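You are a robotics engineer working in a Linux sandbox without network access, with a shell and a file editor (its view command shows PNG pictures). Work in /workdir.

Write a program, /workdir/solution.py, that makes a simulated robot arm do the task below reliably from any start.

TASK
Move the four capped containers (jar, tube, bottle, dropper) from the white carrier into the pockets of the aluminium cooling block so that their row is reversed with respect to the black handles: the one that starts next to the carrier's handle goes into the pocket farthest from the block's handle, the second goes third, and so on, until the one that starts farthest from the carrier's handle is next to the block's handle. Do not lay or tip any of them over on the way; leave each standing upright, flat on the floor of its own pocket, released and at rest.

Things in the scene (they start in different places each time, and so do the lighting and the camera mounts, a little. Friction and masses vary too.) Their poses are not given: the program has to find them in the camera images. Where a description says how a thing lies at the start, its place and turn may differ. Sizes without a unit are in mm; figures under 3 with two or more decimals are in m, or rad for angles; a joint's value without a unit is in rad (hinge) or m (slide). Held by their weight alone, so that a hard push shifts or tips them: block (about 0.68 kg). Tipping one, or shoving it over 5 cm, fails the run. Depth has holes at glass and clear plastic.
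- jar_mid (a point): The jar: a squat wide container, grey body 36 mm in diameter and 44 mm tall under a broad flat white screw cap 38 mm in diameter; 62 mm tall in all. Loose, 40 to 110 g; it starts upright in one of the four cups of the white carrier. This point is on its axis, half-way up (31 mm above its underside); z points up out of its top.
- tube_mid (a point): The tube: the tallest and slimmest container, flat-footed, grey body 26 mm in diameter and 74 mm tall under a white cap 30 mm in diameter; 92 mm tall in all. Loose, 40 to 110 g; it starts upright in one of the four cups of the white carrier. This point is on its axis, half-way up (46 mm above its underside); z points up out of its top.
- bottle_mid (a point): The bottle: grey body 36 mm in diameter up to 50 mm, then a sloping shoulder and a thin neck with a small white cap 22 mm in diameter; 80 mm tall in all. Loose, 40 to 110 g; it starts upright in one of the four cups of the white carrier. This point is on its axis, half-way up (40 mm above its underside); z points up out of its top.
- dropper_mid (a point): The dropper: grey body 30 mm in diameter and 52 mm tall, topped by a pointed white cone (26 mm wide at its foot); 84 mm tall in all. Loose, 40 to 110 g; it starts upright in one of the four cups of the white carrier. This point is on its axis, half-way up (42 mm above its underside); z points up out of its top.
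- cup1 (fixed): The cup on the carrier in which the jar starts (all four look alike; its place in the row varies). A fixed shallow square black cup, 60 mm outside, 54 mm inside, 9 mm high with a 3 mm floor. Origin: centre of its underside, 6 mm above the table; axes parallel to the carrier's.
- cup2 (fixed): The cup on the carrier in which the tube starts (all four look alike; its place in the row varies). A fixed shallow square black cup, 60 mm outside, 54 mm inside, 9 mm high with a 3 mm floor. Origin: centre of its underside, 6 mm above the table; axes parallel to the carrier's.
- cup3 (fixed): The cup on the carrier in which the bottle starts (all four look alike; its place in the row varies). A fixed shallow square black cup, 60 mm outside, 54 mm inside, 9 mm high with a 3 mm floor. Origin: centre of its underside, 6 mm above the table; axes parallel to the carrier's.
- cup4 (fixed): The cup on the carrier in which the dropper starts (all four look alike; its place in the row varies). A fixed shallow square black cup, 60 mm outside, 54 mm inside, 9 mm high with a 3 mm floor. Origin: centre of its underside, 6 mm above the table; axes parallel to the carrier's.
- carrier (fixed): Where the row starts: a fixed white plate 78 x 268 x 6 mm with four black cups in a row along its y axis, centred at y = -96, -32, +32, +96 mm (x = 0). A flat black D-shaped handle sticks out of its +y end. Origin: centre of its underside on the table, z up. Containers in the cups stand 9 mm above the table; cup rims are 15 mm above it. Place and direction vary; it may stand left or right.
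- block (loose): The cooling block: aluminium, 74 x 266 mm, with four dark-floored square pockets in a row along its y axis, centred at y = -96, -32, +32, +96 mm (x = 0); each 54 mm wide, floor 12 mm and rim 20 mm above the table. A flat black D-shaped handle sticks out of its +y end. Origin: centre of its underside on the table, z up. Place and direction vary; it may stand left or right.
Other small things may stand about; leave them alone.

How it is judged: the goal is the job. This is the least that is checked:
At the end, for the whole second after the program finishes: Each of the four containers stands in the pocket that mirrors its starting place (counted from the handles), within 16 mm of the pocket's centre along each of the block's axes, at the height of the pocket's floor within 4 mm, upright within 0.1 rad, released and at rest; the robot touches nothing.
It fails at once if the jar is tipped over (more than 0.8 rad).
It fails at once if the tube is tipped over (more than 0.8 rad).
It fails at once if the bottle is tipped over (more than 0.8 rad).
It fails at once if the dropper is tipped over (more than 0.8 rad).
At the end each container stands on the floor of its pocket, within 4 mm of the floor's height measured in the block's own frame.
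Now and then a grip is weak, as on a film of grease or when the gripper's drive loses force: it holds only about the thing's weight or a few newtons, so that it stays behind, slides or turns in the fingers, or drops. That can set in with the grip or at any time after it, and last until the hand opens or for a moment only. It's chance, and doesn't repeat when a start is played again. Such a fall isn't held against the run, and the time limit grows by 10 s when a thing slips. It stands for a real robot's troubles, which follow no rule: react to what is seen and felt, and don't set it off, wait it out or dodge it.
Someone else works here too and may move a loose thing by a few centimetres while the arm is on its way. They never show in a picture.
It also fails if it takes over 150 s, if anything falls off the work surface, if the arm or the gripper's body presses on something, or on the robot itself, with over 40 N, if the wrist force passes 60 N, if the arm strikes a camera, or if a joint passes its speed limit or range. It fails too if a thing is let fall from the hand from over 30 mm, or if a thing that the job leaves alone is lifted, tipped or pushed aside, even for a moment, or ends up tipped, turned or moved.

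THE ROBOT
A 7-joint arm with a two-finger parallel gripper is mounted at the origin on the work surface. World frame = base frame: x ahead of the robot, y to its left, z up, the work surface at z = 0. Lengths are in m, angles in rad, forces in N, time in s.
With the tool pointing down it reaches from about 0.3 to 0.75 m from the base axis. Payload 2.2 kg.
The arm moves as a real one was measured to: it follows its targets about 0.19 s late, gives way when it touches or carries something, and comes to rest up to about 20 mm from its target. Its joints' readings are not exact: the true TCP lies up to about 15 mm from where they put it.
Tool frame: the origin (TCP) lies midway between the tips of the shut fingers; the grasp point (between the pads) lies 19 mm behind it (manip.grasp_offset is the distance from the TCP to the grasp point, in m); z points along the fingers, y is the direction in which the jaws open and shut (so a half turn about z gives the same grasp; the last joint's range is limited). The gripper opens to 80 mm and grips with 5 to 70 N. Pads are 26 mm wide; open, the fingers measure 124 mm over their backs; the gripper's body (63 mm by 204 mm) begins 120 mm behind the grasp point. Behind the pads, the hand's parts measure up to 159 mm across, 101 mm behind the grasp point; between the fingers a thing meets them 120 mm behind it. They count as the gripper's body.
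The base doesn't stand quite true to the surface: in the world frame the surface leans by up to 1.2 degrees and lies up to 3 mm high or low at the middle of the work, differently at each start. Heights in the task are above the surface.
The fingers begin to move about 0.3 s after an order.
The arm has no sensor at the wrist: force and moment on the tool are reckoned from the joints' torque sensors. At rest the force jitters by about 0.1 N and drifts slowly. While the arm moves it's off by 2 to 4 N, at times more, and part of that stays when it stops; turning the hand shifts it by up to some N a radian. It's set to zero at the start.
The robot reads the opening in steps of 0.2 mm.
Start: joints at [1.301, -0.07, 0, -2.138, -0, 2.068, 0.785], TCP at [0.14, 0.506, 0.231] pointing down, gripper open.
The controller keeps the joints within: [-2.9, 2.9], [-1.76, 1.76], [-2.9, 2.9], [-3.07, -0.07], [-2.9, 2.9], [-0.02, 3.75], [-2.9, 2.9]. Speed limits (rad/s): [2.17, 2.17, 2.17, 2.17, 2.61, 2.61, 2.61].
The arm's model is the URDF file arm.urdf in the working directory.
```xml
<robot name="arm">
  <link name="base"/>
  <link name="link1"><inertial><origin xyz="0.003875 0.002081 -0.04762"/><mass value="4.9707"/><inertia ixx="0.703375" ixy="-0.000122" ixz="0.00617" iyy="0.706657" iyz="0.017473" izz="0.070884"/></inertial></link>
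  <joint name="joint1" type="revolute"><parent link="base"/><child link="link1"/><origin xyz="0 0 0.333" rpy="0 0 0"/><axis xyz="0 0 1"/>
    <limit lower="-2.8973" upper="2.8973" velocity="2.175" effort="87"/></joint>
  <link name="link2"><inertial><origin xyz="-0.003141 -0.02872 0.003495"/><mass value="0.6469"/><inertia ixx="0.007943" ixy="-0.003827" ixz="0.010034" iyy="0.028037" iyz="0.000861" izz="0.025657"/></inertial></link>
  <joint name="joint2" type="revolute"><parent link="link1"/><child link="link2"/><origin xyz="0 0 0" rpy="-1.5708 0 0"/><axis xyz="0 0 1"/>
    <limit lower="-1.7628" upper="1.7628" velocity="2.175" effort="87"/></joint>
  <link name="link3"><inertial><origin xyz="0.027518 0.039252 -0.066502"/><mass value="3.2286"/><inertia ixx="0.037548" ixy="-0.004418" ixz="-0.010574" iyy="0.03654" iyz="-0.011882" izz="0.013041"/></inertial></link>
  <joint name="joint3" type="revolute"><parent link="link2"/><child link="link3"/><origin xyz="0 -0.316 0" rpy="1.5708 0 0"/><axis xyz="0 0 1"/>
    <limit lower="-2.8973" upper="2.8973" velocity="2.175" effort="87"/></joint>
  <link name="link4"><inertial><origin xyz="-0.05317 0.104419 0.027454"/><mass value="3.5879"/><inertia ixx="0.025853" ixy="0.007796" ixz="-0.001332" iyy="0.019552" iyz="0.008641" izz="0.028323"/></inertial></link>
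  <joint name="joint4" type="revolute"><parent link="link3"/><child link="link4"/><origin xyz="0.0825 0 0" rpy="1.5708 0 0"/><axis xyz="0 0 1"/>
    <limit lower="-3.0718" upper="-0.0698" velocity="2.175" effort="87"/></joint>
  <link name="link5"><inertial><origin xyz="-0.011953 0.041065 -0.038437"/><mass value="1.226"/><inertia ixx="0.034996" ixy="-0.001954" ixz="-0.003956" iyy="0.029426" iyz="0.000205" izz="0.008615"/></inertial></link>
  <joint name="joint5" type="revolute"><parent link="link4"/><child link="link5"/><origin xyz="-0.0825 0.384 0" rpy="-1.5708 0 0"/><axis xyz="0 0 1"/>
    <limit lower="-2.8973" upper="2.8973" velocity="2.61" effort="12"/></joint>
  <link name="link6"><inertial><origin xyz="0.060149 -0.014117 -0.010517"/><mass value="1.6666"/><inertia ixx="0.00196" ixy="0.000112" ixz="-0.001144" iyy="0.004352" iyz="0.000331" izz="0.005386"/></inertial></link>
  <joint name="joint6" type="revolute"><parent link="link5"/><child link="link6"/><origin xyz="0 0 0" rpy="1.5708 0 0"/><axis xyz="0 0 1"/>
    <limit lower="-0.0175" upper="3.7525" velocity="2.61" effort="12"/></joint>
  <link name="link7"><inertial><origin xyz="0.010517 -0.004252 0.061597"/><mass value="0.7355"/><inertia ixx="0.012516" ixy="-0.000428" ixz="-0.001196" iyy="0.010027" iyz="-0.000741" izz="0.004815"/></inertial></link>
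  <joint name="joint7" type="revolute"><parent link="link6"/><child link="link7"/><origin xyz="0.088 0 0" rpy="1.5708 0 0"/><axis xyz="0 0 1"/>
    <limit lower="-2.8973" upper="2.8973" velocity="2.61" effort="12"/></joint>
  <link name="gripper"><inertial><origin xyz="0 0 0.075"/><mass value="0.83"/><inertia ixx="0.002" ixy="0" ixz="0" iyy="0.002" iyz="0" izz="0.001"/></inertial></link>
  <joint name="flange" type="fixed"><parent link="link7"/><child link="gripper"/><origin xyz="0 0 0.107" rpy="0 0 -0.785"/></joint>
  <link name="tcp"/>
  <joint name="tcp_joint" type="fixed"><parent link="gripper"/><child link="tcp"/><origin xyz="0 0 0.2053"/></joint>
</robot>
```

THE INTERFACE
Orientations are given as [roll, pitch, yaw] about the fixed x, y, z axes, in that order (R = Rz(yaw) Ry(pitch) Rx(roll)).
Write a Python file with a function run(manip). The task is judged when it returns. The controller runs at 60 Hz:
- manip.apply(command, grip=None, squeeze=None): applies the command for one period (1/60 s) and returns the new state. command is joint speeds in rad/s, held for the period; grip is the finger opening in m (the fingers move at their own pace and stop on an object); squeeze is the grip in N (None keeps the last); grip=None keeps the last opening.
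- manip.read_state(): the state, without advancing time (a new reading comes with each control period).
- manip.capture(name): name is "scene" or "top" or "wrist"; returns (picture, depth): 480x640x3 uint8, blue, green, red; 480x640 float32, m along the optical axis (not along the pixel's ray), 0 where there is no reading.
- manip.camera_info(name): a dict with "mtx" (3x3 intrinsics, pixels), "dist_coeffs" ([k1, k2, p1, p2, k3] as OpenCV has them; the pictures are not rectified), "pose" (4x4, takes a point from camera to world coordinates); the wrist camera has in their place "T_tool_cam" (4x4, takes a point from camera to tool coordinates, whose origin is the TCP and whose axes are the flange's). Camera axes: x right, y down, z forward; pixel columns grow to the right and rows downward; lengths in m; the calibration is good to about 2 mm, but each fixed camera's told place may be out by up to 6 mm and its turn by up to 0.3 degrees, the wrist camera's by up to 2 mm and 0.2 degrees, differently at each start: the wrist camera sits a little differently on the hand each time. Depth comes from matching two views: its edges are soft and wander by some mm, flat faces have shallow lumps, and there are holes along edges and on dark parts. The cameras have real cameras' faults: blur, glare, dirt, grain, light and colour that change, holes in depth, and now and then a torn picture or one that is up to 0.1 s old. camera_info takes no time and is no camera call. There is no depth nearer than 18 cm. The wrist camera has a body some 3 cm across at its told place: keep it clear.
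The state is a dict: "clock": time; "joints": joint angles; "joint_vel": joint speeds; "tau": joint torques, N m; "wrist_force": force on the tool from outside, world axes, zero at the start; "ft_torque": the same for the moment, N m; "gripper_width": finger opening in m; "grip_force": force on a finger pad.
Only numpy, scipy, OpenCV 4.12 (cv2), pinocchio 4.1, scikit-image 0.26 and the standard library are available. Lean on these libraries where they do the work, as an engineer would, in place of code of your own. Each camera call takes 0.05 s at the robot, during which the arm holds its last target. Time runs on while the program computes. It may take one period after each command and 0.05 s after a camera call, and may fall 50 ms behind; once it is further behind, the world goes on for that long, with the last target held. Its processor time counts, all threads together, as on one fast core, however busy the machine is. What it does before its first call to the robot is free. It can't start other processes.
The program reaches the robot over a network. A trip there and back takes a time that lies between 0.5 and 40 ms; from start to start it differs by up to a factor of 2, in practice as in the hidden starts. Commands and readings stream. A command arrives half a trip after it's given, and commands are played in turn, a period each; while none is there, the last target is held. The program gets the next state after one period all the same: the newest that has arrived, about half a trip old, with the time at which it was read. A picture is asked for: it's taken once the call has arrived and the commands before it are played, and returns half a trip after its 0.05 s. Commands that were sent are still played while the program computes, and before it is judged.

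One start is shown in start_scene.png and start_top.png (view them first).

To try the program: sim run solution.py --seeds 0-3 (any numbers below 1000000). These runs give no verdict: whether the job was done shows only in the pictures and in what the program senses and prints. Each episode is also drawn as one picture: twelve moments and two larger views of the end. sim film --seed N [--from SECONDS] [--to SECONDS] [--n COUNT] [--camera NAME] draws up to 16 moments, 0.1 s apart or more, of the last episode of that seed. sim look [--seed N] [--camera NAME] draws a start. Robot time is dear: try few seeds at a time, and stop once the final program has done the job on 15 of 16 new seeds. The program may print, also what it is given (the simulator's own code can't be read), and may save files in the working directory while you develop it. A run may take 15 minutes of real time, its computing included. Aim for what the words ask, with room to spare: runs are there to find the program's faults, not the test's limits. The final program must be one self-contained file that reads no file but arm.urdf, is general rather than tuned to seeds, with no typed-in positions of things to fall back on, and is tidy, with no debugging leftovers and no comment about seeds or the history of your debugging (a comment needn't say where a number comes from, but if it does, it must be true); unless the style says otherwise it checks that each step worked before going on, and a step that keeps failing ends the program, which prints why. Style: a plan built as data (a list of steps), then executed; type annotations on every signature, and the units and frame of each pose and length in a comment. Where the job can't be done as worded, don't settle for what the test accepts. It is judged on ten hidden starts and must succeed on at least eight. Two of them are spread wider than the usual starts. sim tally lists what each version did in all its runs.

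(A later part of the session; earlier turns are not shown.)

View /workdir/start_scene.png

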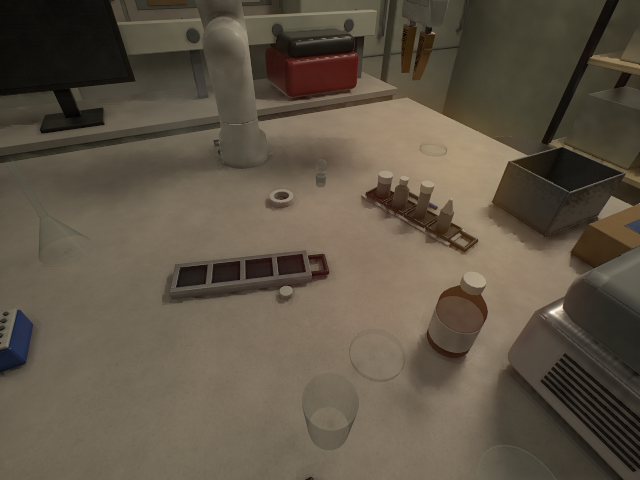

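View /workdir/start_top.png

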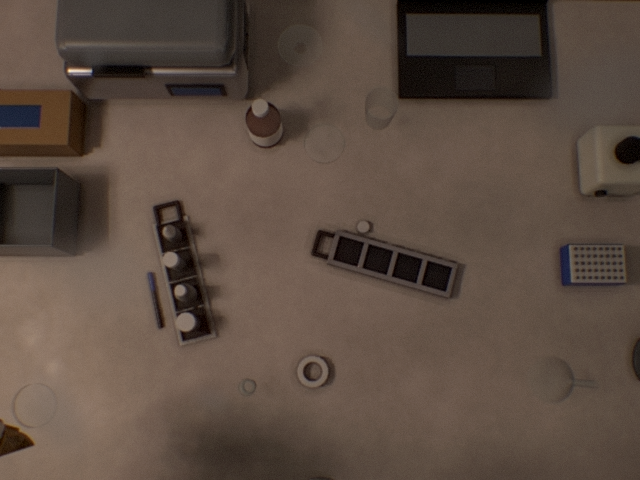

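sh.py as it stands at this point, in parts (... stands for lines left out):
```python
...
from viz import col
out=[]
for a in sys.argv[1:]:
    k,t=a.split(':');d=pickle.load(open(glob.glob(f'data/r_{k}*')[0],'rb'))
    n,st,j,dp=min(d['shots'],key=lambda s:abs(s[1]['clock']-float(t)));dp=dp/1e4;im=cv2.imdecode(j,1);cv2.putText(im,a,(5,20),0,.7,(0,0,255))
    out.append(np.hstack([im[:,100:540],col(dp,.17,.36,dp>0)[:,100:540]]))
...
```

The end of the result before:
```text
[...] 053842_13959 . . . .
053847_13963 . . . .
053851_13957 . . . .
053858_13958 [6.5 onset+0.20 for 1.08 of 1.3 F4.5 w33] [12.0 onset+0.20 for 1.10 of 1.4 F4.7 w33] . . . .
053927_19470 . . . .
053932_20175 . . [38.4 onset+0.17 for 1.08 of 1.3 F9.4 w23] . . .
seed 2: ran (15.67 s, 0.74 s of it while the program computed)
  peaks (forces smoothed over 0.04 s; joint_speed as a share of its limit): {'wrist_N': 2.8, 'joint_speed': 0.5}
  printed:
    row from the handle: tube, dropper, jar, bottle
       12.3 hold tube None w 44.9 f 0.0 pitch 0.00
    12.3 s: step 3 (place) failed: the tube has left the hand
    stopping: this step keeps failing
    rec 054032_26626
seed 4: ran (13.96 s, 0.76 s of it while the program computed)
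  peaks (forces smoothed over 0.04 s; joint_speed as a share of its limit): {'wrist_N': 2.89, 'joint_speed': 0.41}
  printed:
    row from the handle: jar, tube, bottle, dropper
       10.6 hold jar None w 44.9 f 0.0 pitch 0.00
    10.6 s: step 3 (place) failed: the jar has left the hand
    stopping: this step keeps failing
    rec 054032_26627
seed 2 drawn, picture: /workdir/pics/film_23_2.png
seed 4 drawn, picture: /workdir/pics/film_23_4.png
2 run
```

View /workdir/pics/film_23_2.png

View /workdir/pics/film_23_4.png

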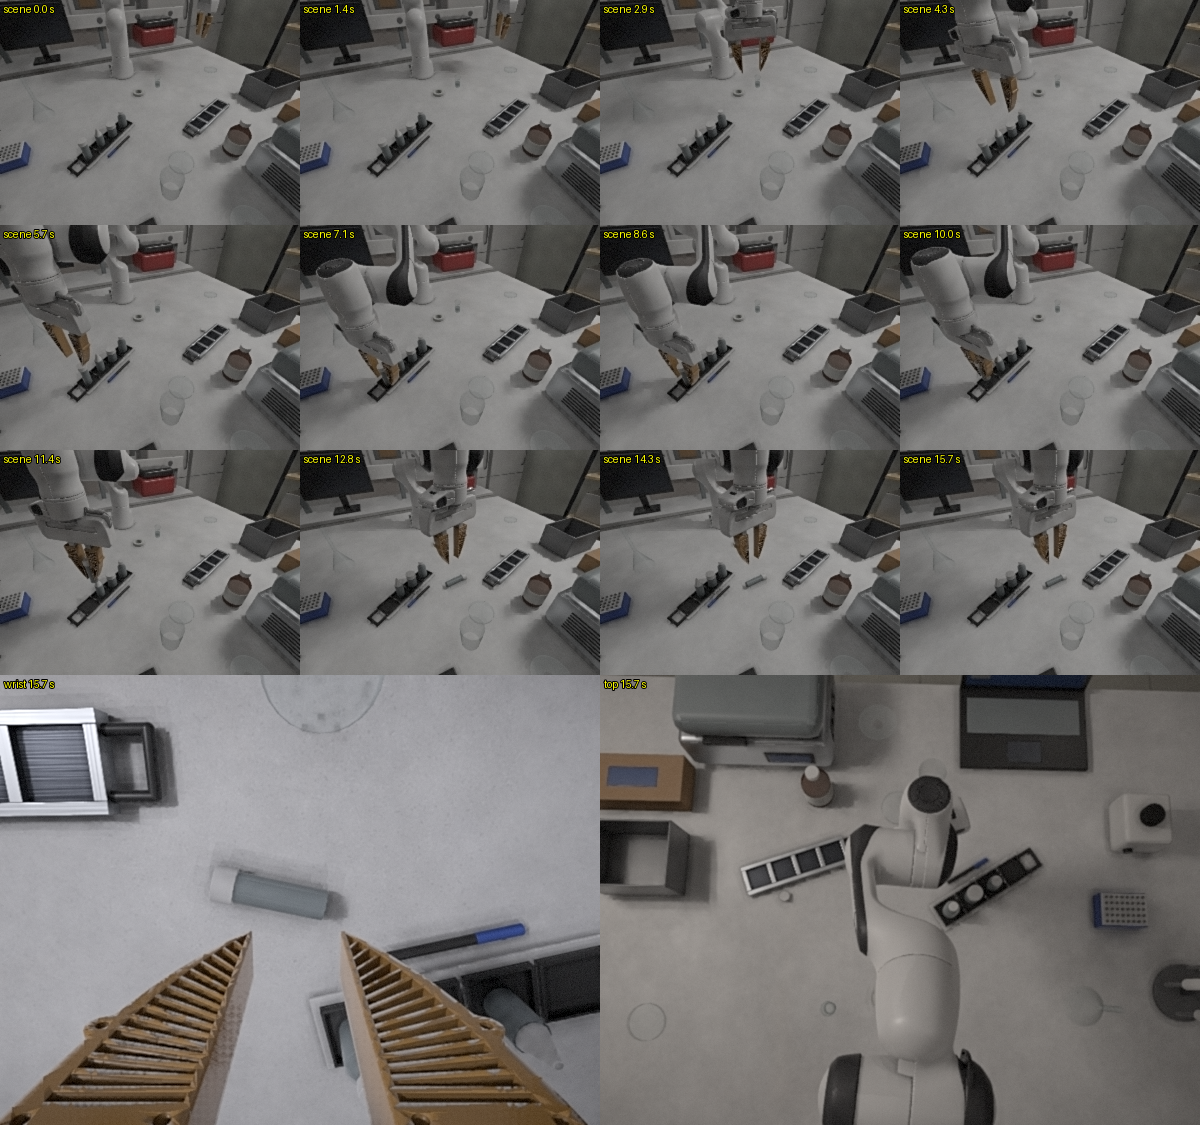

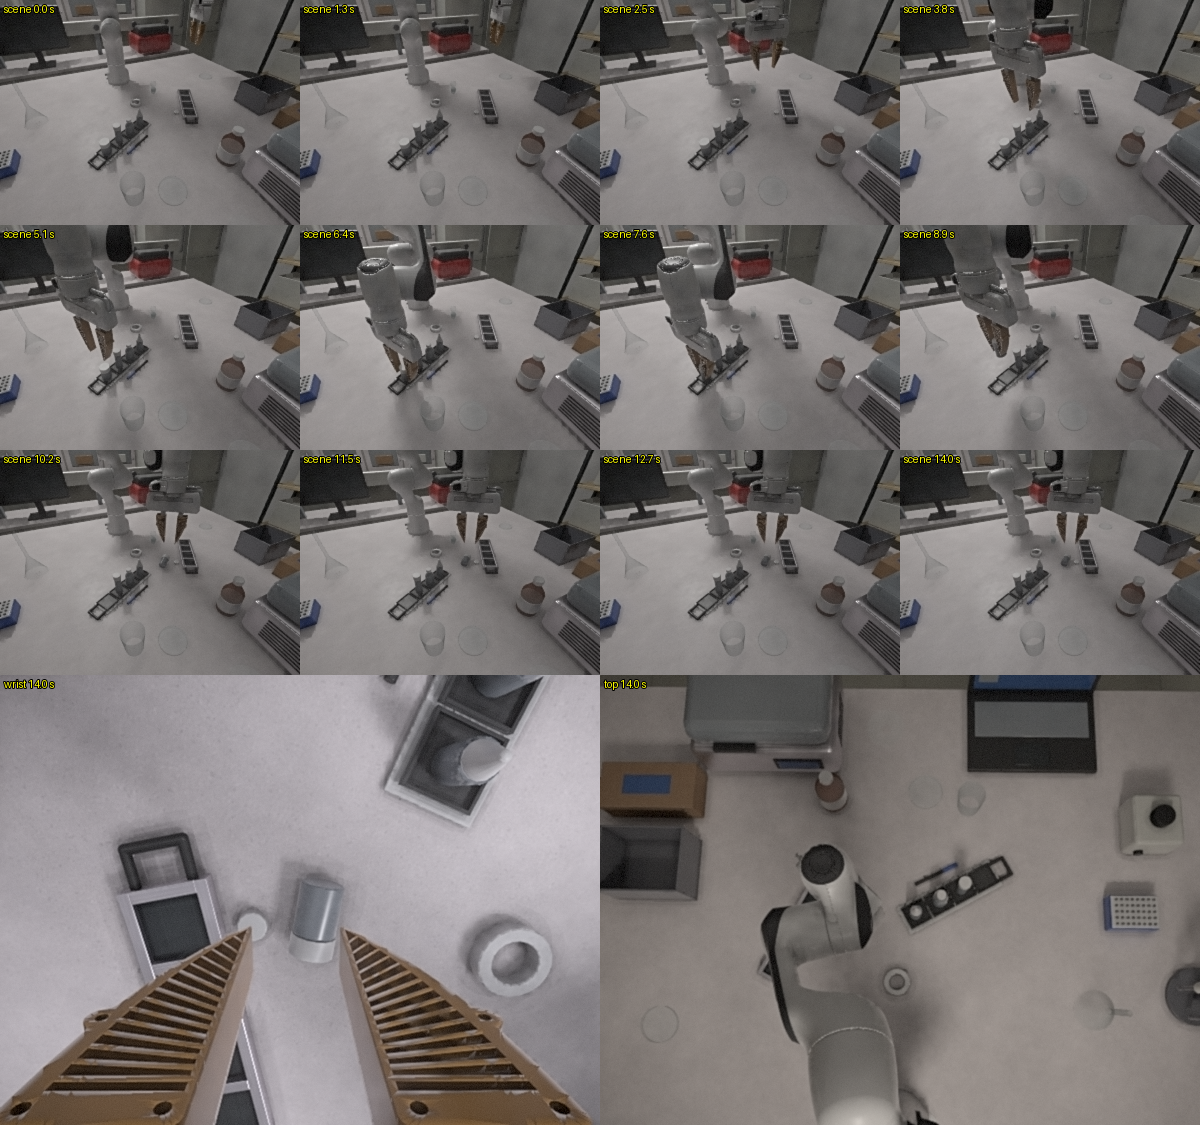

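```bash
cd /workdir; cat > edit3.py <<'E'
s=open('solution.py').read()
def rep(a,b,n=1):
    global s
    assert s.count(a)>=1,a
    s=s.replace(a,b)
def between(a,b,new):
    global s
    i=s.index(a);j=s.index(b,i) if b else len(s);s=s[:i]+new+s[j:]

rep("from dataclasses import dataclass\n","from dataclasses import dataclass, field\n")
rep("from functools import cache\nfrom typing import Any, Callable","from functools import cache\nfrom itertools import product\nfrom typing import Any, Callable, Iterator")
rep("  grasp  origin at the TCP, y along the jaws' travel, z down the held container's axis","  grasp  origin at the TCP, y along the jaws' travel, z straight down: the tool frame less its pitch")
rep("GRIP_HEIGHT = 0.016","HIGH_HOVER = 0.19  # TCP height above the table for wide views and for swinging the hand over\nGRIP_HEIGHT = 0.016")
rep("MAX_FAILURES = 4","MAX_LEAN = 0.12  # rad, of a container that may be let go\nMAX_FAILURES = 5")
rep('''says why."""
''','''says why."""


class Astray(StepFailed):
    """The container from this cup is neither in the hand nor in its pocket."""

    def __init__(self, cup: int, reason: str) -> None:
        super().__init__(reason)
        self.cup = cup
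''')
between("@dataclass\nclass Container:","@dataclass\nclass Hold:",'''@dataclass
class Container:
    """xy, floor: its underside's centre, m, table; axis: unit vector to its top, table axes."""
    kind: Kind
    xy: Array
    floor: float
    axis: Array = field(default_factory=lambda: np.array([0.0, 0.0, 1.0]))

    @property
    def tilt(self) -> float:
        """From upright, rad."""
        return float(np.arccos(np.clip(self.axis[2], -1, 1)))

    def point(self, along: float) -> Array:
        """(x, y, height) of the axis at along (m) from the underside; m, table."""
        return np.r_[self.xy, self.floor] + along * self.axis

    def along(self, points: Array) -> Array:
        """How far up the axis (m) the points (x, y, height; m, table) lie."""
        return (points - self.point(0)) @ self.axis

    def distance(self, points: Array) -> Array:
        """Signed distance (m) from the surface to the points (x, y, height; m, table)."""
        radius = np.linalg.norm(np.cross(points - self.point(0), self.axis), axis=1)
        return surface_distance(self.kind, radius, self.along(points))


''')
rep('''    foot: Array
    lean: float
''','''    foot: Array
    lean: float


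def hand_touches(pose: Array, opening: float, points: Array) -> bool:
    """Whether any world points (m) lie inside the hand at this pose and opening (m)."""
    x, y, z = ((points - pose[:3, 3]) @ pose[:3, :3]).T
    fingers = (abs(x) < 0.016) & (abs(y) < opening / 2 + 0.006 - 0.25 * z) & (z < 0.002) & (z > -0.115)
    body = (x > -0.05) & (x < 0.05) & (abs(y) < 0.11) & (z <= -0.115) & (z > -0.35)
    camera = (x > 0) & (x < 0.105) & (abs(y) < 0.05) & (z < -0.16) & (z > -0.23)
    return np.count_nonzero(fingers | body | camera) > 2
''')
rep('''    def __init__(self, camera: Camera, depth: Array, pose: Array) -> None:
''','''    def __init__(self, camera: Camera, grey: Array, depth: Array, pose: Array) -> None:
''')
rep('''world[~fingers])  # m, table
''','''world[~fingers])  # m, table
        self.points = np.c_[self.xy, self.height]
        self.grey = grey[::2, ::2][solid[::2, ::2]][~fingers]
''')
between("    def find_containers(","    def _identify(",'''    def _blobs(self, chosen: Array, least: int) -> Iterator[Array]:
        """The chosen points' indices, in groups of at least `least` that touch seen from above."""
        indices = np.flatnonzero(chosen)
        if len(indices):
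            cells = ((self.xy[indices] - self.xy[indices].min(axis=0)) / 0.004).astype(int)
            filled = np.zeros(cells.max(axis=0) + 1, bool)
            filled[tuple(cells.T)] = True
            labels = ndimage.label(filled, np.ones((3, 3)))[0][tuple(cells.T)]
            for label in np.flatnonzero(np.bincount(labels) >= least):
                yield indices[labels == label]

    def find_standing(self, centre: Array, reach: float) -> list[Container]:
        """The containers that stand within reach (m) of centre (m, table)."""
        near = np.linalg.norm(self.xy - centre, axis=1) < reach + 0.03
        found = []
        for blob in self._blobs(near & (self.height > 0.045) & (self.height < 0.118), 40):
            top = np.percentile(self.height[blob], 98)
            axis = self.xy[blob][self.height[blob] > top - 0.004].mean(axis=0)
            if np.linalg.norm(axis - centre) < reach:
                found += self._identify(axis, top)
        return found

''')
rep("    def find_hold(",'''    def find_fallen(self, kind: Kind, others: list[Container]) -> Container | None:
        """A container of this kind at any tilt, apart from the other containers."""
        chosen = (self.height > POCKET_RIM + 0.003) & (self.height < 0.118)
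        for other in others:
            chosen &= other.distance(self.points) > 0.007
        best, found = 0.0012, None
        for blob in self._blobs(chosen, 50):
            points = self.points[blob]
            if not 0.025 < np.ptp(points, axis=0).max() < kind.height + 0.02:
                continue
            middle, top = points.mean(axis=0), points[points[:, 2].argmax()]
            length = np.linalg.svd(points - middle, full_matrices=False)[2][0]
            starts = [(middle - (0, 0, 0.8 * kind.radius) - axis * kind.height / 2, axis) for axis in (length, -length)]
            for foot, axis in [*starts, (top - (0, 0, kind.height), np.array([0.0, 0.0, 1.0]))]:
                box = self._fit_loose(Container(kind, foot[:2], foot[2], axis), points)
                skin = (abs(box.distance(self.points)) < 0.003) & (self.height > 0.008)
                if skin.sum() < 50 or min(box.floor, box.point(kind.height / 2)[2] - 0.008) < -0.004:
                    continue
                box = self._fit_loose(box, self.points[skin])
                along, grey = box.along(self.points[skin]), self.grey[skin] + 1
                if np.ptp(along) < (0.75 if box.tilt > 0.8 else 0.3) * kind.height:
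                    continue
                cap, base = grey[along > along.max() - 0.015], grey[along < along.min() + 0.015]
                whiteness = np.clip(np.log(np.median(cap) / np.median(base)), -0.2, 0.2)
                misfit = np.minimum(abs(box.distance(points)), 0.005).mean() + 0.001 * (0.2 - whiteness)
                if misfit < best:
                    best, found = misfit, box
        return found

    @staticmethod
    def _fit_loose(start: Container, points: Array) -> Container:
        """The container moved and turned onto the points (x, y, height; m, table)."""
        points = points[::1 + len(points) // 300]
        half = start.kind.height / 2

        def moved(p: Array) -> Container:
            axis = start.axis + p[3:] / half
            axis /= np.linalg.norm(axis)
            foot = start.point(half) + p[:3] - half * axis
            return Container(start.kind, foot[:2], foot[2], axis)
        fit = optimize.least_squares(lambda p: np.r_[moved(p).distance(points), 0.02 * p], np.zeros(6),
                                     loss="soft_l1", f_scale=0.001, x_scale=0.003, max_nfev=25)
        return moved(fit.x)

    def free_spots(self, near: Array, vacated: Container | None) -> Array:
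        """Places (m, table) with bare table 50 mm all round, the closest to near (m, table) first.
        The ground under `vacated` counts as bare."""
        cell, half = 0.008, 40
        cells = np.round((self.xy - near) / cell).astype(int) + half
        within = np.all((cells >= 0) & (cells <= 2 * half), axis=1)
        grid = near + mesh(*[np.arange(-half, half + 1) * cell] * 2)
        bare = np.zeros(grid.shape[:2], bool)
        bare[tuple(cells[within].T)] = True
        taken = within & (abs(self.height) > 0.005)
        if vacated is not None:
            under = np.c_[grid.reshape(-1, 2), np.full(bare.size, vacated.kind.radius)]
            bare |= vacated.distance(under).reshape(bare.shape) < 0.012
            taken &= vacated.distance(self.points) > 0.006
        bare[tuple(cells[taken].T)] = False
        roomy = ndimage.distance_transform_edt(np.pad(bare, 1))[1:-1, 1:-1] * cell > 0.05
        spots = grid[::3, ::3][roomy[::3, ::3]]
        spots = spots[abs(np.linalg.norm(spots, axis=1) - 0.55) < 0.15]
        return spots[np.argsort(np.linalg.norm(spots - near, axis=1))]

    def find_hold(''')
between("            edges = np.arctan2(outline","# ---------------------------------------------------------------- motion",'''            edges = np.arctan2(outline[:, 0], outline[:, 1])
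            radius, down = turn(p[2]) @ (wall - p[:2]).T
            return np.r_[(edges.max() - bearing[front]) / 0.003,
                         [] if rear is None else (edges.min() - bearing[rear]) / 0.005,
                         surface_distance(kind, abs(radius), np.maximum(-down, kind.radius)) / 0.001,
                         (p - [*before.foot, before.lean]) / (0.006, 0.03, 0.1)]
        fits = [optimize.least_squares(misfit, [before.foot[0], hang, before.lean], loss="soft_l1",
                                       x_scale=[0.003, 0.003, 0.05], max_nfev=20)
                for hang in (before.foot[1], kind.height - 0.025)]
        fit = min(fits, key=lambda f: f.cost)
        return Hold(fit.x[:2], fit.x[2])


''')
between("    def solve_line(","    def tick(",'''    def solve_line(self, joints: Array, goal: Array) -> Array | None:
        """Joint angles (rad) along a straight line to the goal pose; None if out of reach.
        The hand turns about the vertical the short way, or else the long way round."""
        jaws, goal_jaws = self.forward(joints)[:2, 1], goal[:2, 1]
        yaw = np.angle(complex(*goal_jaws) / complex(*jaws))
        path = self._solve_turning(joints, goal, yaw)
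        if path is None and abs(yaw) > 0.8:
            path = self._solve_turning(joints, goal, yaw - np.sign(yaw) * 2 * np.pi)
        return path

    def _solve_turning(self, joints: Array, goal: Array, yaw: float) -> Array | None:
        """As solve_line, with the hand turning by yaw (rad) about world z."""
        knots = 16
        start = self.forward(joints)
        swing = pin.log3((pin.rpy.rpyToMatrix(0, 0, yaw) @ start[:3, :3]).T @ goal[:3, :3])
        relax = min(1.0, np.linalg.norm(goal[:3, 3] - start[:3, 3]) / 0.3) * 2 / knots
        path = [joints]
        for share in np.linspace(0, 1, knots + 1)[1:]:
            place = start[:3, 3] + share * (goal[:3, 3] - start[:3, 3])
            attitude = pin.rpy.rpyToMatrix(0, 0, share * yaw) @ start[:3, :3] @ pin.exp3(share * swing)
            joints = joints * (1 - relax * np.array([0, 0, 1, 0, 1, 0, 0]))  # keeps the elbow up
            for _ in range(8):
                now = self.forward(joints)
                error = np.r_[place - now[:3, 3], pin.log3(attitude @ now[:3, :3].T)]
                if np.linalg.norm(error) < 2e-5:
                    break
                jacobian = self._jacobian(joints, self.tcp)
                joints = joints + jacobian.T @ np.linalg.solve(jacobian @ jacobian.T + 1e-5 * np.eye(6), error)
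            margin = np.minimum(joints - self.model.lowerPositionLimit, self.model.upperPositionLimit - joints)
            wrist_height = self.data.oMi[6].translation[2]
            if (np.linalg.norm(error) > 1e-3 or margin.min() < 0.05 or wrist_height < 0.13
                    or joints[3] > STRAIGHT_ELBOW - 0.25 or abs(joints - path[-1]).max() > 0.6):
                return None
            path.append(joints)
        return np.array(path)

    def can_reach(self, *goals: Array) -> bool:
        """Whether straight moves can visit these poses in turn."""
        joints = self.reference
        for goal in goals:
            path = self.solve_line(joints, goal)
            if path is None:
                return False
            joints = path[-1]
        return True

''')
between("class Job:",None,open('job.txt').read())
open('solution.py','w').write(s)
E
cat > job.txt <<'E'
class Job:
    """What is known of the scene, and the actions that the plan's steps name."""

    def __init__(self, manip: Any) -> None:
        self.top, self.wrist = Camera(manip, "top"), Camera(manip, "wrist")
        self.arm = Arm(manip)
        self.table = Table(np.zeros(3))
        self.carrier = self.block = Rack(np.zeros(2), 0.0)
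        self.obstacles = np.zeros((0, 3))  # (x, y, height) of tall things, m, table
        self.containers: list[Container] = []  # as last seen, by starting cup from the handle
        self.delivered: dict[int, int] = {}  # pocket by starting cup
        self.yaw = 0.0  # rad, world, of the hand for the next grip
        self.pitch = 0.0  # rad, of the hand, at which it holds a container upright
        self.hold = Hold(np.zeros(2), 0.0)

    # Moves and checks that the actions share.

    def look(self, tolerance: float = 0.006) -> WristView:
        """Come to rest within tolerance (m) and take a wrist view."""
        self.arm.settle(tolerance)
        grey, depth = self.wrist.capture(1)
        self.arm.tick()
        view = WristView(self.wrist, grey, depth, self.arm.pose)
        self.table = view.table
        return view

    def here(self) -> tuple[Array, Array]:
        """The TCP's (xy, height), m, table."""
        return self.table.from_world(self.arm.pose[:3, 3])

    def raised(self, rise: float) -> Array:
        """The present reference pose, moved up the table's normal by rise (m)."""
        pose = self.arm.forward(self.arm.reference)
        pose[:3, 3] += rise * self.table.up
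        return pose

    def travel(self, xy: Array, height: float, yaw: float, stop_if: Callable[[], bool] | None = None) -> bool:
        """Rise, then cross to (xy, height) (m, table) and yaw (rad), above whatever is in the way.
        Returns False if stop_if() cut the move short."""
        start, level = self.here()
        gap = np.linalg.norm(self.obstacles[:, None, :2] - np.linspace(start, xy, 20), axis=-1).min(axis=1)
        cruise = height + max(0.0, self.obstacles[gap < 0.05, 2].max(initial=0) - 0.1)
        goals = [self.table.pose(xy, cruise, yaw, self.pitch)]
        if level < min(cruise, HIGH_HOVER) - 0.012 and (level < HOVER - 0.012 or cruise > height):
            goals.insert(0, self.raised(cruise - level))
        if cruise > height:
            goals.append(self.table.pose(xy, height, yaw, self.pitch))
        return all(self.arm.move(goal, stop_if=stop_if) for goal in goals)

    def pressing(self, limit: float) -> Callable[[], bool]:
        """A test for the upward force on the tool growing by limit (N) from what it is now."""
        rest = self.arm.lift_force
        return lambda: self.arm.lift_force > rest + limit

    def slipping(self) -> Callable[[], bool]:
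        """A test for the fingers closing further or losing force, compared with now."""
        before = self.arm.state
        return lambda: (self.arm.state["gripper_width"] < before["gripper_width"] - 0.005
                        or self.arm.state["grip_force"] < before["grip_force"] - SQUEEZE / 2)

    def pitch_to_reach(self, xy: Array, yaw: float, spare: float) -> float:
        """The least pitch (rad) that reaches spare (m) beyond xy (m, table) at yaw (rad)."""
        beyond = xy * (1 + spare / np.linalg.norm(xy))
        return next((pitch for pitch in PITCHES
                     if self.arm.can_reach(self.table.pose(beyond, HOVER, yaw, pitch))), PITCHES[-1])

    def others(self, cup: int) -> list[Container]:
        """All the containers but the one from this cup."""
        return [box for index, box in enumerate(self.containers) if index != cup]

    def surroundings(self, view: WristView, cup: int) -> Array:
        """World points (m) of all that the hand must miss while it handles this cup's container."""
        points = view.points[view.height > 0.006][::3]
        points = points[self.containers[cup].distance(points) > 0.008]
        rings = [box.point(along) + (*box.kind.radius * heading(angle), 0) for box in self.others(cup)
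                 for along in np.linspace(0.02, box.kind.height, 6) for angle in np.arange(0, 6.2, 0.5)]
        points = np.vstack([points, self.obstacles, rings])
        return self.table.to_world(points[:, :2], 0.0) + points[:, 2:] * self.table.up

    def clear_to_lower(self, pose: Array, opening: float, surroundings: Array) -> bool:
        """Whether the hand, opened by opening (m), can come straight down to the pose."""
        return not any(hand_touches(pose, opening, surroundings - rise * self.table.up)
                       for rise in (0.0, 0.025, 0.05, 0.08))

    def close_on(self, box: Container, pose: Array) -> None:
        """Lower the open hand to the pose and grip the container there."""
        opening = self.arm.opening
        if not self.arm.move(pose, 0.1, self.pressing(7.0)):
            raise StepFailed(f"the fingers met something on the way down to the {box.kind.name}")
        self.arm.settle(0.002)
        width = self.arm.grip(0.0)
        if not -0.008 < width - 2 * box.kind.radius < 0.006:
            self.arm.grip(opening)
            raise StepFailed(f"the fingers closed to {width * 1000:.0f} mm on the {box.kind.name}")

    def over(self, xy: Array, height: float, yaw: float) -> Array:
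        """The pose at yaw (rad) that has the held container's foot at (xy, height) (m, table)."""
        return self.table.pose(xy - self.hold.foot[0] * heading(yaw), height + self.hold.foot[1], yaw, self.pitch)

    def touch_down(self, xy: Array, floor: float, yaw: float, overshoot: float) -> float:
        """Lower the held container gently onto the floor at xy (m, table), going at most
        overshoot (m) past it. Returns how far above that floor (m) it came to a stop."""
        if self.arm.move(self.over(xy, floor + 0.013, yaw), 0.1, self.pressing(7.0)):
            self.arm.settle(0.002)
            self.arm.move(self.over(xy, floor - overshoot, yaw), 0.014, self.pressing(2.5))
        self.arm.wait(0.3)
        return float(self.here()[1] - self.hold.foot[1] - floor)

    def check_hold(self, view: WristView, cup: int) -> None:
        """Measure the carried container; if it is gone or has turned, deal with that and give up on it."""
        kind = self.containers[cup].kind
        hold = view.find_hold(kind, self.pitch, self.hold)
        if hold is None or self.arm.state["gripper_width"] < 0.006:
            self.containers[cup] = Container(kind, self.here()[0], 0.0)
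            raise Astray(cup, f"the {kind.name} has slipped out of the hand")
        self.hold = hold
        if abs(hold.lean) > MAX_LEAN and abs(self.look().find_hold(kind, self.pitch, hold).lean) > MAX_LEAN:
            self.set_aside(cup)
            raise Astray(cup, f"the {kind.name} turned by {hold.lean:.2f} rad in the fingers")

    # Recovery after a slip.

    def set_aside(self, cup: int, view: WristView | None = None) -> None:
        """Stand the held container on a bare spot of the table, as seen in the view from before
        it was gripped or else in a new one."""
        box, vacated = self.containers[cup], self.containers[cup] if view else None
        self.arm.move(self.raised(HIGH_HOVER - self.here()[1]), 0.1)
        view = view or self.look()
        self.pitch, self.hold = self.pitch - self.hold.lean, Hold(turn(self.hold.lean) @ self.hold.foot, 0.0)
        surroundings, jaws = self.surroundings(view, cup), self.arm.pose[:2, 1]
        opening = 2 * box.kind.radius + 0.03
        for spot, spin in product(view.free_spots(self.here()[0], vacated)[:24:2], (0, 1, -1, 2, -2, 3, -3, 4)):
            yaw = np.arctan2(jaws[0], -jaws[1]) + spin * np.pi / 4
            above, down = self.over(spot, HIGH_HOVER - 0.02, yaw), self.over(spot, -0.01, yaw)
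            if self.clear_to_lower(self.over(spot, 0.0, yaw), opening, surroundings) and self.arm.can_reach(above, down):
                break
        else:
            raise StepFailed(f"no bare spot to stand the {box.kind.name} on")
        self.arm.move(above, 0.15)
        self.arm.move(self.over(spot, 0.04, yaw), 0.12, self.pressing(7.0))
        self.look()
        gap = self.touch_down(spot, 0.0, yaw, 0.008)
        if gap > 0.025:
            raise StepFailed(f"the {box.kind.name} stopped {gap * 1000:.0f} mm above the table")
        self.arm.grip(opening)
        self.containers[cup] = Container(box.kind, spot, 0.0)
        self.arm.move(self.raised(HIGH_HOVER - self.here()[1]))

    def search(self, cup: int) -> WristView:
        """Look around where the container was last known, until it shows, standing or fallen."""
        kind, last = self.containers[cup].kind, self.containers[cup].xy
        yaw = np.arctan2(last[1], last[0])
        self.pitch, self.arm.opening = 0.0, 0.08
        for offset in ((-0.06, 0), (-0.19, 0), (0.07, 0), (-0.1, 0.22), (-0.1, -0.22)):  # m, outwards and left
            xy = last + turn(yaw) @ offset
            xy *= np.clip(np.linalg.norm(xy), 0.34, 0.7) / np.linalg.norm(xy)
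            self.travel(xy, HIGH_HOVER + 0.03, yaw)
            view = self.look()
            for box in view.find_standing(xy, 0.3):
                index = [known.kind for known in self.containers].index(box.kind)
                self.containers[index] = box
                if index == cup:
                    return view
            fallen = view.find_fallen(kind, self.others(cup))
            if fallen is not None:
                self.containers[cup] = fallen
                return view
        raise StepFailed(f"the {kind.name} is nowhere to be seen")

    def stand_up(self, cup: int, view: WristView) -> None:
        """Grip a fallen container with the hand leaning towards its cap, swing it upright
        and set it down."""
        box, surroundings = self.containers[cup], self.surroundings(view, cup)
        opening = 2 * box.kind.radius + 0.018

        def grasp(slant: float, along: float, side: int) -> tuple[Array, float, float, float]:
            """TCP (xy, height) (m, table), yaw and pitch (rad) to grip at along (m) from the foot,
            the fingers at most slant (rad) off the axis; side picks the hand's half turn."""
            lean, point = max(0.0, box.tilt - slant), box.point(along)
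            yaw = np.arctan2(-side * box.axis[1], -side * box.axis[0])
            return point[:2], max(point[2] - 0.003, 0.013 * np.sin(lean) + 0.005), yaw, side * lean
        for choice in product(np.radians([45, 53, 60]), (0.024, 0.036), (1, -1)):
            xy, height, yaw, self.pitch = grasp(*choice)
            down = self.table.pose(xy, height, yaw, self.pitch)
            if (self.clear_to_lower(down, opening, surroundings)
                    and self.arm.can_reach(self.table.pose(xy, HIGH_HOVER, yaw, self.pitch), down)):
                break
        else:
            raise StepFailed(f"no way to grip the fallen {box.kind.name}")
        self.arm.opening = opening
        self.arm.move(self.table.pose(xy, HIGH_HOVER, yaw, self.pitch))
        self.arm.move(self.table.pose(xy, 0.12, yaw, self.pitch), 0.1, self.pressing(7.0))
        closer = self.look().find_fallen(box.kind, self.others(cup))
        if closer is None or closer.axis @ box.axis < 0.95 or np.linalg.norm(closer.xy - box.xy) > 0.025:
            raise StepFailed(f"the fallen {box.kind.name} looks different from close by")
        box = closer
        xy, height, yaw, self.pitch = grasp(*choice)
        self.close_on(box, self.table.pose(xy, height, yaw, self.pitch))
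        xy, height = self.here()
        self.hold = Hold(np.array([(box.xy - xy) @ heading(yaw), height - box.floor]),
                         np.arctan2(-box.axis[:2] @ heading(yaw), box.axis[2]))
        if not self.arm.move(self.raised(0.04), 0.05, self.slipping()) or self.arm.state["grip_force"] < SQUEEZE / 2:
            self.arm.move(self.raised(height + 0.003 - self.here()[1]), 0.03, self.pressing(3.0))
            self.arm.grip(opening)
            raise StepFailed(f"the grip on the fallen {box.kind.name} is weak")
        self.set_aside(cup, view)

    # The actions.

    def find_racks(self, step: Step) -> None:
        """Find the carrier, the block and tall bystanders with the top camera."""
        view = TopView(self.top)
        self.table, self.carrier, self.block = view.table, view.find_carrier(), view.find_block()
        tall = (view.height > 0.05) & (view.height < 0.3) & in_box(view.xy - (0.6, 0), 0.3, 0.55)
        tall &= ~in_box(self.carrier.from_table(view.xy), 0.05, 0.14)
        self.obstacles = np.c_[view.xy[tall], view.height[tall]][::8]

    def read_row(self, step: Step) -> None:
        """Identify the containers and their order from the carrier's handle."""
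        yaw = self.carrier.hand_yaw
        self.travel(self.carrier.centre - 0.02 * heading(yaw), HIGH_HOVER, yaw)
        found = self.look().find_standing(self.carrier.centre, 0.16)
        if sorted(box.kind.name for box in found) != sorted(kind.name for kind in KINDS):
            raise StepFailed(f"the carrier shows {[box.kind.name for box in found]}")
        self.containers = sorted(found, key=lambda box: -self.carrier.from_table(box.xy)[1])
        print("row from the handle:", ", ".join(box.kind.name for box in self.containers))

    def locate(self, step: Step) -> None:
        """Hover over the container and measure where it stands; stand it up first if it has fallen."""
        if self.arm.opening == 0 and self.arm.state["gripper_width"] > 0.006:
            self.set_aside(step.cup)
        self.yaw = self.carrier.hand_yaw
        for _ in range(4):
            box = self.containers[step.cup]
            racks = [rack for rack in (self.carrier, self.block) if in_box(rack.from_table(box.xy), 0.03, 0.13)]
            self.yaw = racks[0].hand_yaw if racks else outward(self.yaw, box.xy)
            self.pitch = max(self.pitch_to_reach(box.xy, self.yaw, 0.015),
                             self.pitch_to_reach(self.block.slot(step.pocket), self.block.hand_yaw, 0.03))
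            self.arm.opening = APPROACH_OPENING
            self.travel(box.xy, HOVER, self.yaw)
            view = self.look()
            seen = next((s for s in view.find_standing(box.xy, 0.09) if s.kind == box.kind), None)
            if seen is None:
                view = self.search(step.cup)
                if self.containers[step.cup].tilt > MAX_LEAN:
                    self.stand_up(step.cup, view)
                continue
            self.containers[step.cup] = seen
            if np.linalg.norm(seen.xy - box.xy) > 0.012:
                continue
            if racks:
                return
            surroundings = self.surroundings(view, step.cup)
            for spin in np.radians([0, 30, -30, 60, -60, 90]):
                yaw = outward(self.yaw + spin, seen.xy)
                pose = self.table.pose(seen.xy, seen.floor + GRIP_HEIGHT, yaw, self.pitch)
                if self.clear_to_lower(pose, APPROACH_OPENING, surroundings):
                    break
            else:
                raise StepFailed(f"no room for the fingers around the {box.kind.name}")
            if spin == 0:
                return
            self.yaw = yaw
        raise StepFailed(f"the {box.kind.name} could not be measured standing still")

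    def pick(self, step: Step) -> None:
        """Grip the container and check that it comes up firmly with the hand."""
        box = self.containers[step.cup]
        self.close_on(box, self.table.pose(box.xy, box.floor + GRIP_HEIGHT, self.yaw, self.pitch))
        self.arm.move(self.raised(0.022), 0.04)
        hold = self.look().find_hold(box.kind, self.pitch, Hold(np.array([0.0, GRIP_HEIGHT]), 0.0))
        if hold is None or hold.foot[1] > GRIP_HEIGHT + 0.009:
            fault = "stayed behind"
        elif self.arm.state["grip_force"] < SQUEEZE / 2:
            fault = f"is held with only {self.arm.state['grip_force']:.0f} N"
        elif abs(hold.foot[0]) > 0.01:
            fault = "is held off centre"
        else:
            self.hold = hold
            return
        self.arm.move(self.raised(-0.022), 0.03, self.pressing(3.0))
        self.arm.grip(APPROACH_OPENING)
        raise StepFailed(f"the {box.kind.name} {fault}")

    def carry(self, step: Step) -> None:
        """Bring the container over the block and measure the block, one of its ends in view."""
        yaw = self.block.hand_yaw
        for _ in range(3):
            height = HOVER + 0.005 + max(0.0, self.hold.foot[1] - GRIP_HEIGHT)
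            arrived = self.travel(self.block.centre + 0.015 * heading(yaw), height, yaw, self.slipping())
            view = self.look()
            self.check_hold(view, step.cup)
            if arrived:
                self.block = view.find_block(self.block, 0.08)
                return
        raise StepFailed("the grip keeps giving way")

    def place(self, step: Step) -> None:
        """Line the container up with its pocket, set it down by touch and let go."""
        kind, yaw = self.containers[step.cup].kind, self.block.hand_yaw
        if self.pitch_to_reach(self.block.slot(step.pocket), yaw, 0.005) > self.pitch:
            self.set_aside(step.cup)
            raise Astray(step.cup, "the pocket is out of reach with this grip")
        for clearance in (0.11, 0.022):  # m, of the container's foot above the pocket's floor
            pressing, slipping = self.pressing(7.0), self.slipping()
            arrived = self.arm.move(self.over(self.block.slot(step.pocket), POCKET_FLOOR + clearance, yaw), 0.12,
                                    lambda: pressing() or slipping())
            view = self.look(0.003)
            self.check_hold(view, step.cup)
            if not arrived:
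                raise StepFailed(f"the {kind.name} slipped or met something above the pocket")
            block = view.find_block(self.block, 0.028)
            if np.linalg.norm(block.slot(step.pocket) - self.block.slot(step.pocket)) > 0.009:
                raise StepFailed("the block has moved")
            self.block = block
        slid = max(0.0, self.hold.foot[1] - GRIP_HEIGHT)
        gap = self.touch_down(self.block.slot(step.pocket), POCKET_FLOOR, yaw, 0.003 + min(slid, 0.004))
        if gap > 0.006:
            raise StepFailed(f"the {kind.name} stopped {gap * 1000:.0f} mm above the pocket's floor")
        self.arm.grip(2 * kind.radius + 0.03)
        self.containers[step.cup] = Container(kind, self.block.slot(step.pocket), POCKET_FLOOR)
        self.delivered[step.cup] = step.pocket

    def inspect(self, step: Step) -> None:
        """Back off and check that every container delivered so far stands in its pocket."""
        yaw = self.block.hand_yaw
        self.pitch, self.arm.opening = 0.0, APPROACH_OPENING
        self.travel(self.block.centre - 0.02 * heading(yaw), HIGH_HOVER, yaw)
        view = self.look()
        self.block = view.find_block(self.block, 0.08)
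        standing = {box.kind: box for box in view.find_standing(self.block.centre, 0.16)}
        for cup, pocket in list(self.delivered.items()):
            kind = self.containers[cup].kind
            if kind in standing:
                box = self.containers[cup] = standing[kind]
                offset = np.r_[self.block.from_table(box.xy) - (0, ROW[pocket]), box.floor - POCKET_FLOOR]
                if np.all(abs(offset) < (0.013, 0.013, 0.0035)):
                    if cup == step.cup:
                        print(f"{kind.name} stands in pocket {pocket + 1}, off centre and floor by "
                              f"{np.round(offset * 1000, 1)} mm")
                    continue
            del self.delivered[cup]
            raise Astray(cup, f"the {kind.name} is not standing in its pocket")


# ---------------------------------------------------------------- the plan

@dataclass(frozen=True)
class Step:
    """One action. cup and pocket count from the handles, from 0. After a failure the plan goes
    `back` steps; a step that `moves` a container is skipped once that one is delivered."""
    action: Callable[[Job, Step], None]
    cup: int = -1
    pocket: int = -1
    back: int = 0
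    moves: bool = False


def build_plan() -> list[Step]:
    plan = [Step(Job.find_racks), Step(Job.read_row)]
    for cup, pocket in enumerate(reversed(range(len(ROW)))):
        plan += [
            Step(Job.locate, cup, pocket, moves=True),
            Step(Job.pick, cup, pocket, back=1, moves=True),
            Step(Job.carry, cup, pocket, moves=True),
            Step(Job.place, cup, pocket, back=1, moves=True),
            Step(Job.inspect, cup, pocket),
        ]
    return plan


def execute(job: Job, plan: list[Step]) -> None:
    """Run the steps in order, going back after a failure, until all pass or one keeps failing."""
    failures: Counter[int] = Counter()
    index = 0
    while index < len(plan):
        step = plan[index]
        try:
            if not (step.moves and step.cup in job.delivered):
                step.action(job, step)
            index += 1
        except StepFailed as failure:
            failures[index] += 1
            print(f"{job.arm.state['clock']:.1f} s: {step.action.__name__} failed: {failure}")
            if failures[index] >= MAX_FAILURES:
                print(f"stopping: {step.action.__name__} has failed {MAX_FAILURES} times")
                return
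            if isinstance(failure, Astray):
                index = [other.cup for other in plan].index(failure.cup)
            else:
                index -= step.back
    print("done: the row stands reversed in the block")


def run(manip: Any) -> None:
    execute(Job(manip), build_plan())
E
python3 edit3.py; python3 - <<'E'
s=open('/workdir/solution.py').read()
a='''        if abs(hold.lean) > MAX_LEAN and abs(self.look().find_hold(kind, self.pitch, hold).lean) > MAX_LEAN:
'''
assert a in s
s=s.replace(a,"        if abs(hold.lean) > MAX_LEAN:\n")
open('/workdir/solution.py','w').write(s)
E
cat > t9.py <<'E'
import pickle,glob,time,sys
from solution import *
class M:
    def __init__(s,d): s.d=d
    def camera_info(s,n): return s.d['info'][n]
    def read_state(s): return s.d['log'][0]
def load(k):
    d=pickle.load(open(glob.glob(f'data/r_{k}*')[0],'rb'));c=Camera(M(d),'wrist');a=Arm(M(d))
    for n,st,j,dp in d['shots']:
        if n=='wrist': yield st,WristView(c,cv2.imdecode(j,0).astype(np.float32),(dp/1e4).astype(np.float32),a.forward(st['joints'])),a.forward(st['joints'])
if __name__=='__main__':
  for k,order in [('053932',[2,3,1,0]),('053858',[2,1,3,0]),('053851',[2,3,0,1])]:
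    for st,v,T in load(k):
        if st['grip_force']>1:
            w=st['gripper_width'];kind=KINDS[1] if w<.026 else KINDS[3] if w<.03 else None
            print(k,round(st['clock'],1),round(w*1e3,1),round(v.tcp_height*1e3),[(kk.name,(h.foot*1e3).round(1).tolist(),round(float(h.lean),2)) for kk in ([kind] if kind else [KINDS[0],KINDS[2]]) for h in [v.find_hold(kk,0.,Hold(np.array([0,.016]),0.))]])
E
python3 t9.py
```

```text
053932 9.3 33.2 45 [('jar', [2.9, 15.9], 0.01), ('bottle', [2.9, 15.9], 0.01)]
053932 12.5 33.2 132 [('jar', [3.9, 12.5], 0.06), ('bottle', [2.9, 16.4], 0.01)]
053932 13.8 33.2 138 [('jar', [3.9, 12.2], 0.08), ('bottle', [2.7, 16.5], 0.01)]
053932 14.8 33.2 50 [('jar', [3.5, 14.2], 0.04), ('bottle', [3.5, 14.2], 0.04)]
053932 23.9 26.4 43 [('dropper', [4.2, 11.9], 0.04)]
053932 27.6 26.4 131 [('dropper', [3.6, 15.5], 0.02)]
053932 28.5 26.4 135 [('dropper', [3.5, 15.7], 0.02)]
053932 29.6 26.4 49 [('dropper', [3.6, 15.2], 0.02)]
053932 39.2 24.5 44 [('tube', [4.1, 15.3], 0.03)]
053932 44.9 22.8 45 [('tube', [1.9, 18.8], 0.01)]
053932 50.6 22.8 45 [('tube', [2.5, 18.7], 0.01)]
053932 56.3 22.8 45 [('tube', [1.7, 17.7], 0.01)]
053858 7.3 33.9 44 [('jar', [-0.9, 31.7], 0.04), ('bottle', [-1.3, 32.8], 0.02)]
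053858 12.8 33.9 44 [('jar', [-1.9, 35.8], 0.04), ('bottle', [-2.4, 35.9], 0.01)]
053858 18.2 32.4 44 [('jar', [-2.9, 16.5], -0.0), ('bottle', [-2.9, 16.5], -0.0)]
053858 21.0 32.4 143 [('jar', [-2.0, 13.1], 0.06), ('bottle', [-3.1, 18.0], 0.01)]
053858 22.1 32.4 139 [('jar', [-1.8, 11.8], 0.05), ('bottle', [-2.7, 16.5], -0.0)]
053858 23.1 32.4 49 [('jar', [-3.9, 19.0], -0.03), ('bottle', [-3.9, 19.0], -0.03)]
053858 33.3 22.8 45 [('tube', [-1.6, 13.6], 0.0)]
053858 35.8 22.8 144 [('tube', [-1.7, 15.6], 0.0)]
053858 36.7 22.8 135 [('tube', [-1.4, 15.8], 0.01)]
053858 37.6 22.8 49 [('tube', [-1.3, 14.4], 0.02)]
053858 46.3 25.6 44 [('tube', [-0.8, 14.0], -0.02)]
053858 48.7 25.6 144 [('tube', [-5.2, 29.0], -0.12)]
053858 49.4 25.6 135 [('tube', [-4.6, 29.0], -0.11)]
053858 50.4 25.6 48 [('tube', [-0.8, 15.6], -0.02)]
053858 59.8 33.2 44 [('jar', [-3.4, 15.8], -0.02), ('bottle', [-3.4, 15.8], -0.02)]
053858 62.0 33.2 143 [('jar', [-3.1, 17.5], 0.01), ('bottle', [-4.3, 21.3], -0.04)]
053858 63.1 33.2 136 [('jar', [-3.4, 15.5], -0.03), ('bottle', [-4.4, 19.0], -0.06)]
053858 64.0 33.2 48 [('jar', [-3.9, 15.9], -0.02), ('bottle', [-3.9, 15.9], -0.02)]
053851 7.5 33.2 45 [('jar', [3.0, 17.1], 0.0), ('bottle', [3.0, 17.1], 0.0)]
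053851 11.0 33.2 141 [('jar', [4.2, 14.0], 0.08), ('bottle', [3.7, 18.7], 0.04)]
053851 12.4 33.2 141 [('jar', [4.9, 13.3], 0.1), ('bottle', [3.9, 17.8], 0.04)]
053851 13.4 33.2 50 [('jar', [3.2, 16.6], 0.02), ('bottle', [3.2, 16.6], 0.02)]
053851 24.4 26.5 45 [('dropper', [1.3, 13.8], -0.02)]
053851 28.0 26.5 144 [('dropper', [1.5, 16.2], 0.0)]
053851 29.1 26.5 137 [('dropper', [1.5, 14.6], -0.01)]
053851 30.1 26.5 47 [('dropper', [1.4, 13.6], -0.02)]
053851 40.6 34.0 45 [('jar', [-0.0, 18.1], -0.03), ('bottle', [-0.0, 18.1], -0.03)]
053851 44.2 34.0 145 [('jar', [1.1, 17.3], 0.01), ('bottle', [0.3, 20.9], -0.03)]
053851 45.0 34.0 135 [('jar', [1.4, 16.9], 0.01), ('bottle', [0.4, 20.8], -0.02)]
053851 46.0 34.0 49 [('jar', [0.0, 17.9], -0.04), ('bottle', [0.0, 17.9], -0.04)]
053851 57.3 25.6 46 [('tube', [1.5, 11.9], 0.0)]
053851 61.0 25.6 147 [('tube', [1.6, 14.9], -0.02)]
053851 62.0 25.6 132 [('tube', [1.7, 15.4], -0.01)]
053851 63.0 25.6 48 [('tube', [2.0, 13.7], 0.02)]
053851 66.3 25.6 142 [('tube', [0.9, 15.5], -0.01)]
053851 67.5 25.6 133 [('tube', [1.4, 16.0], -0.0)]
053851 68.4 25.6 47 [('tube', [1.7, 12.8], 0.01)]
```

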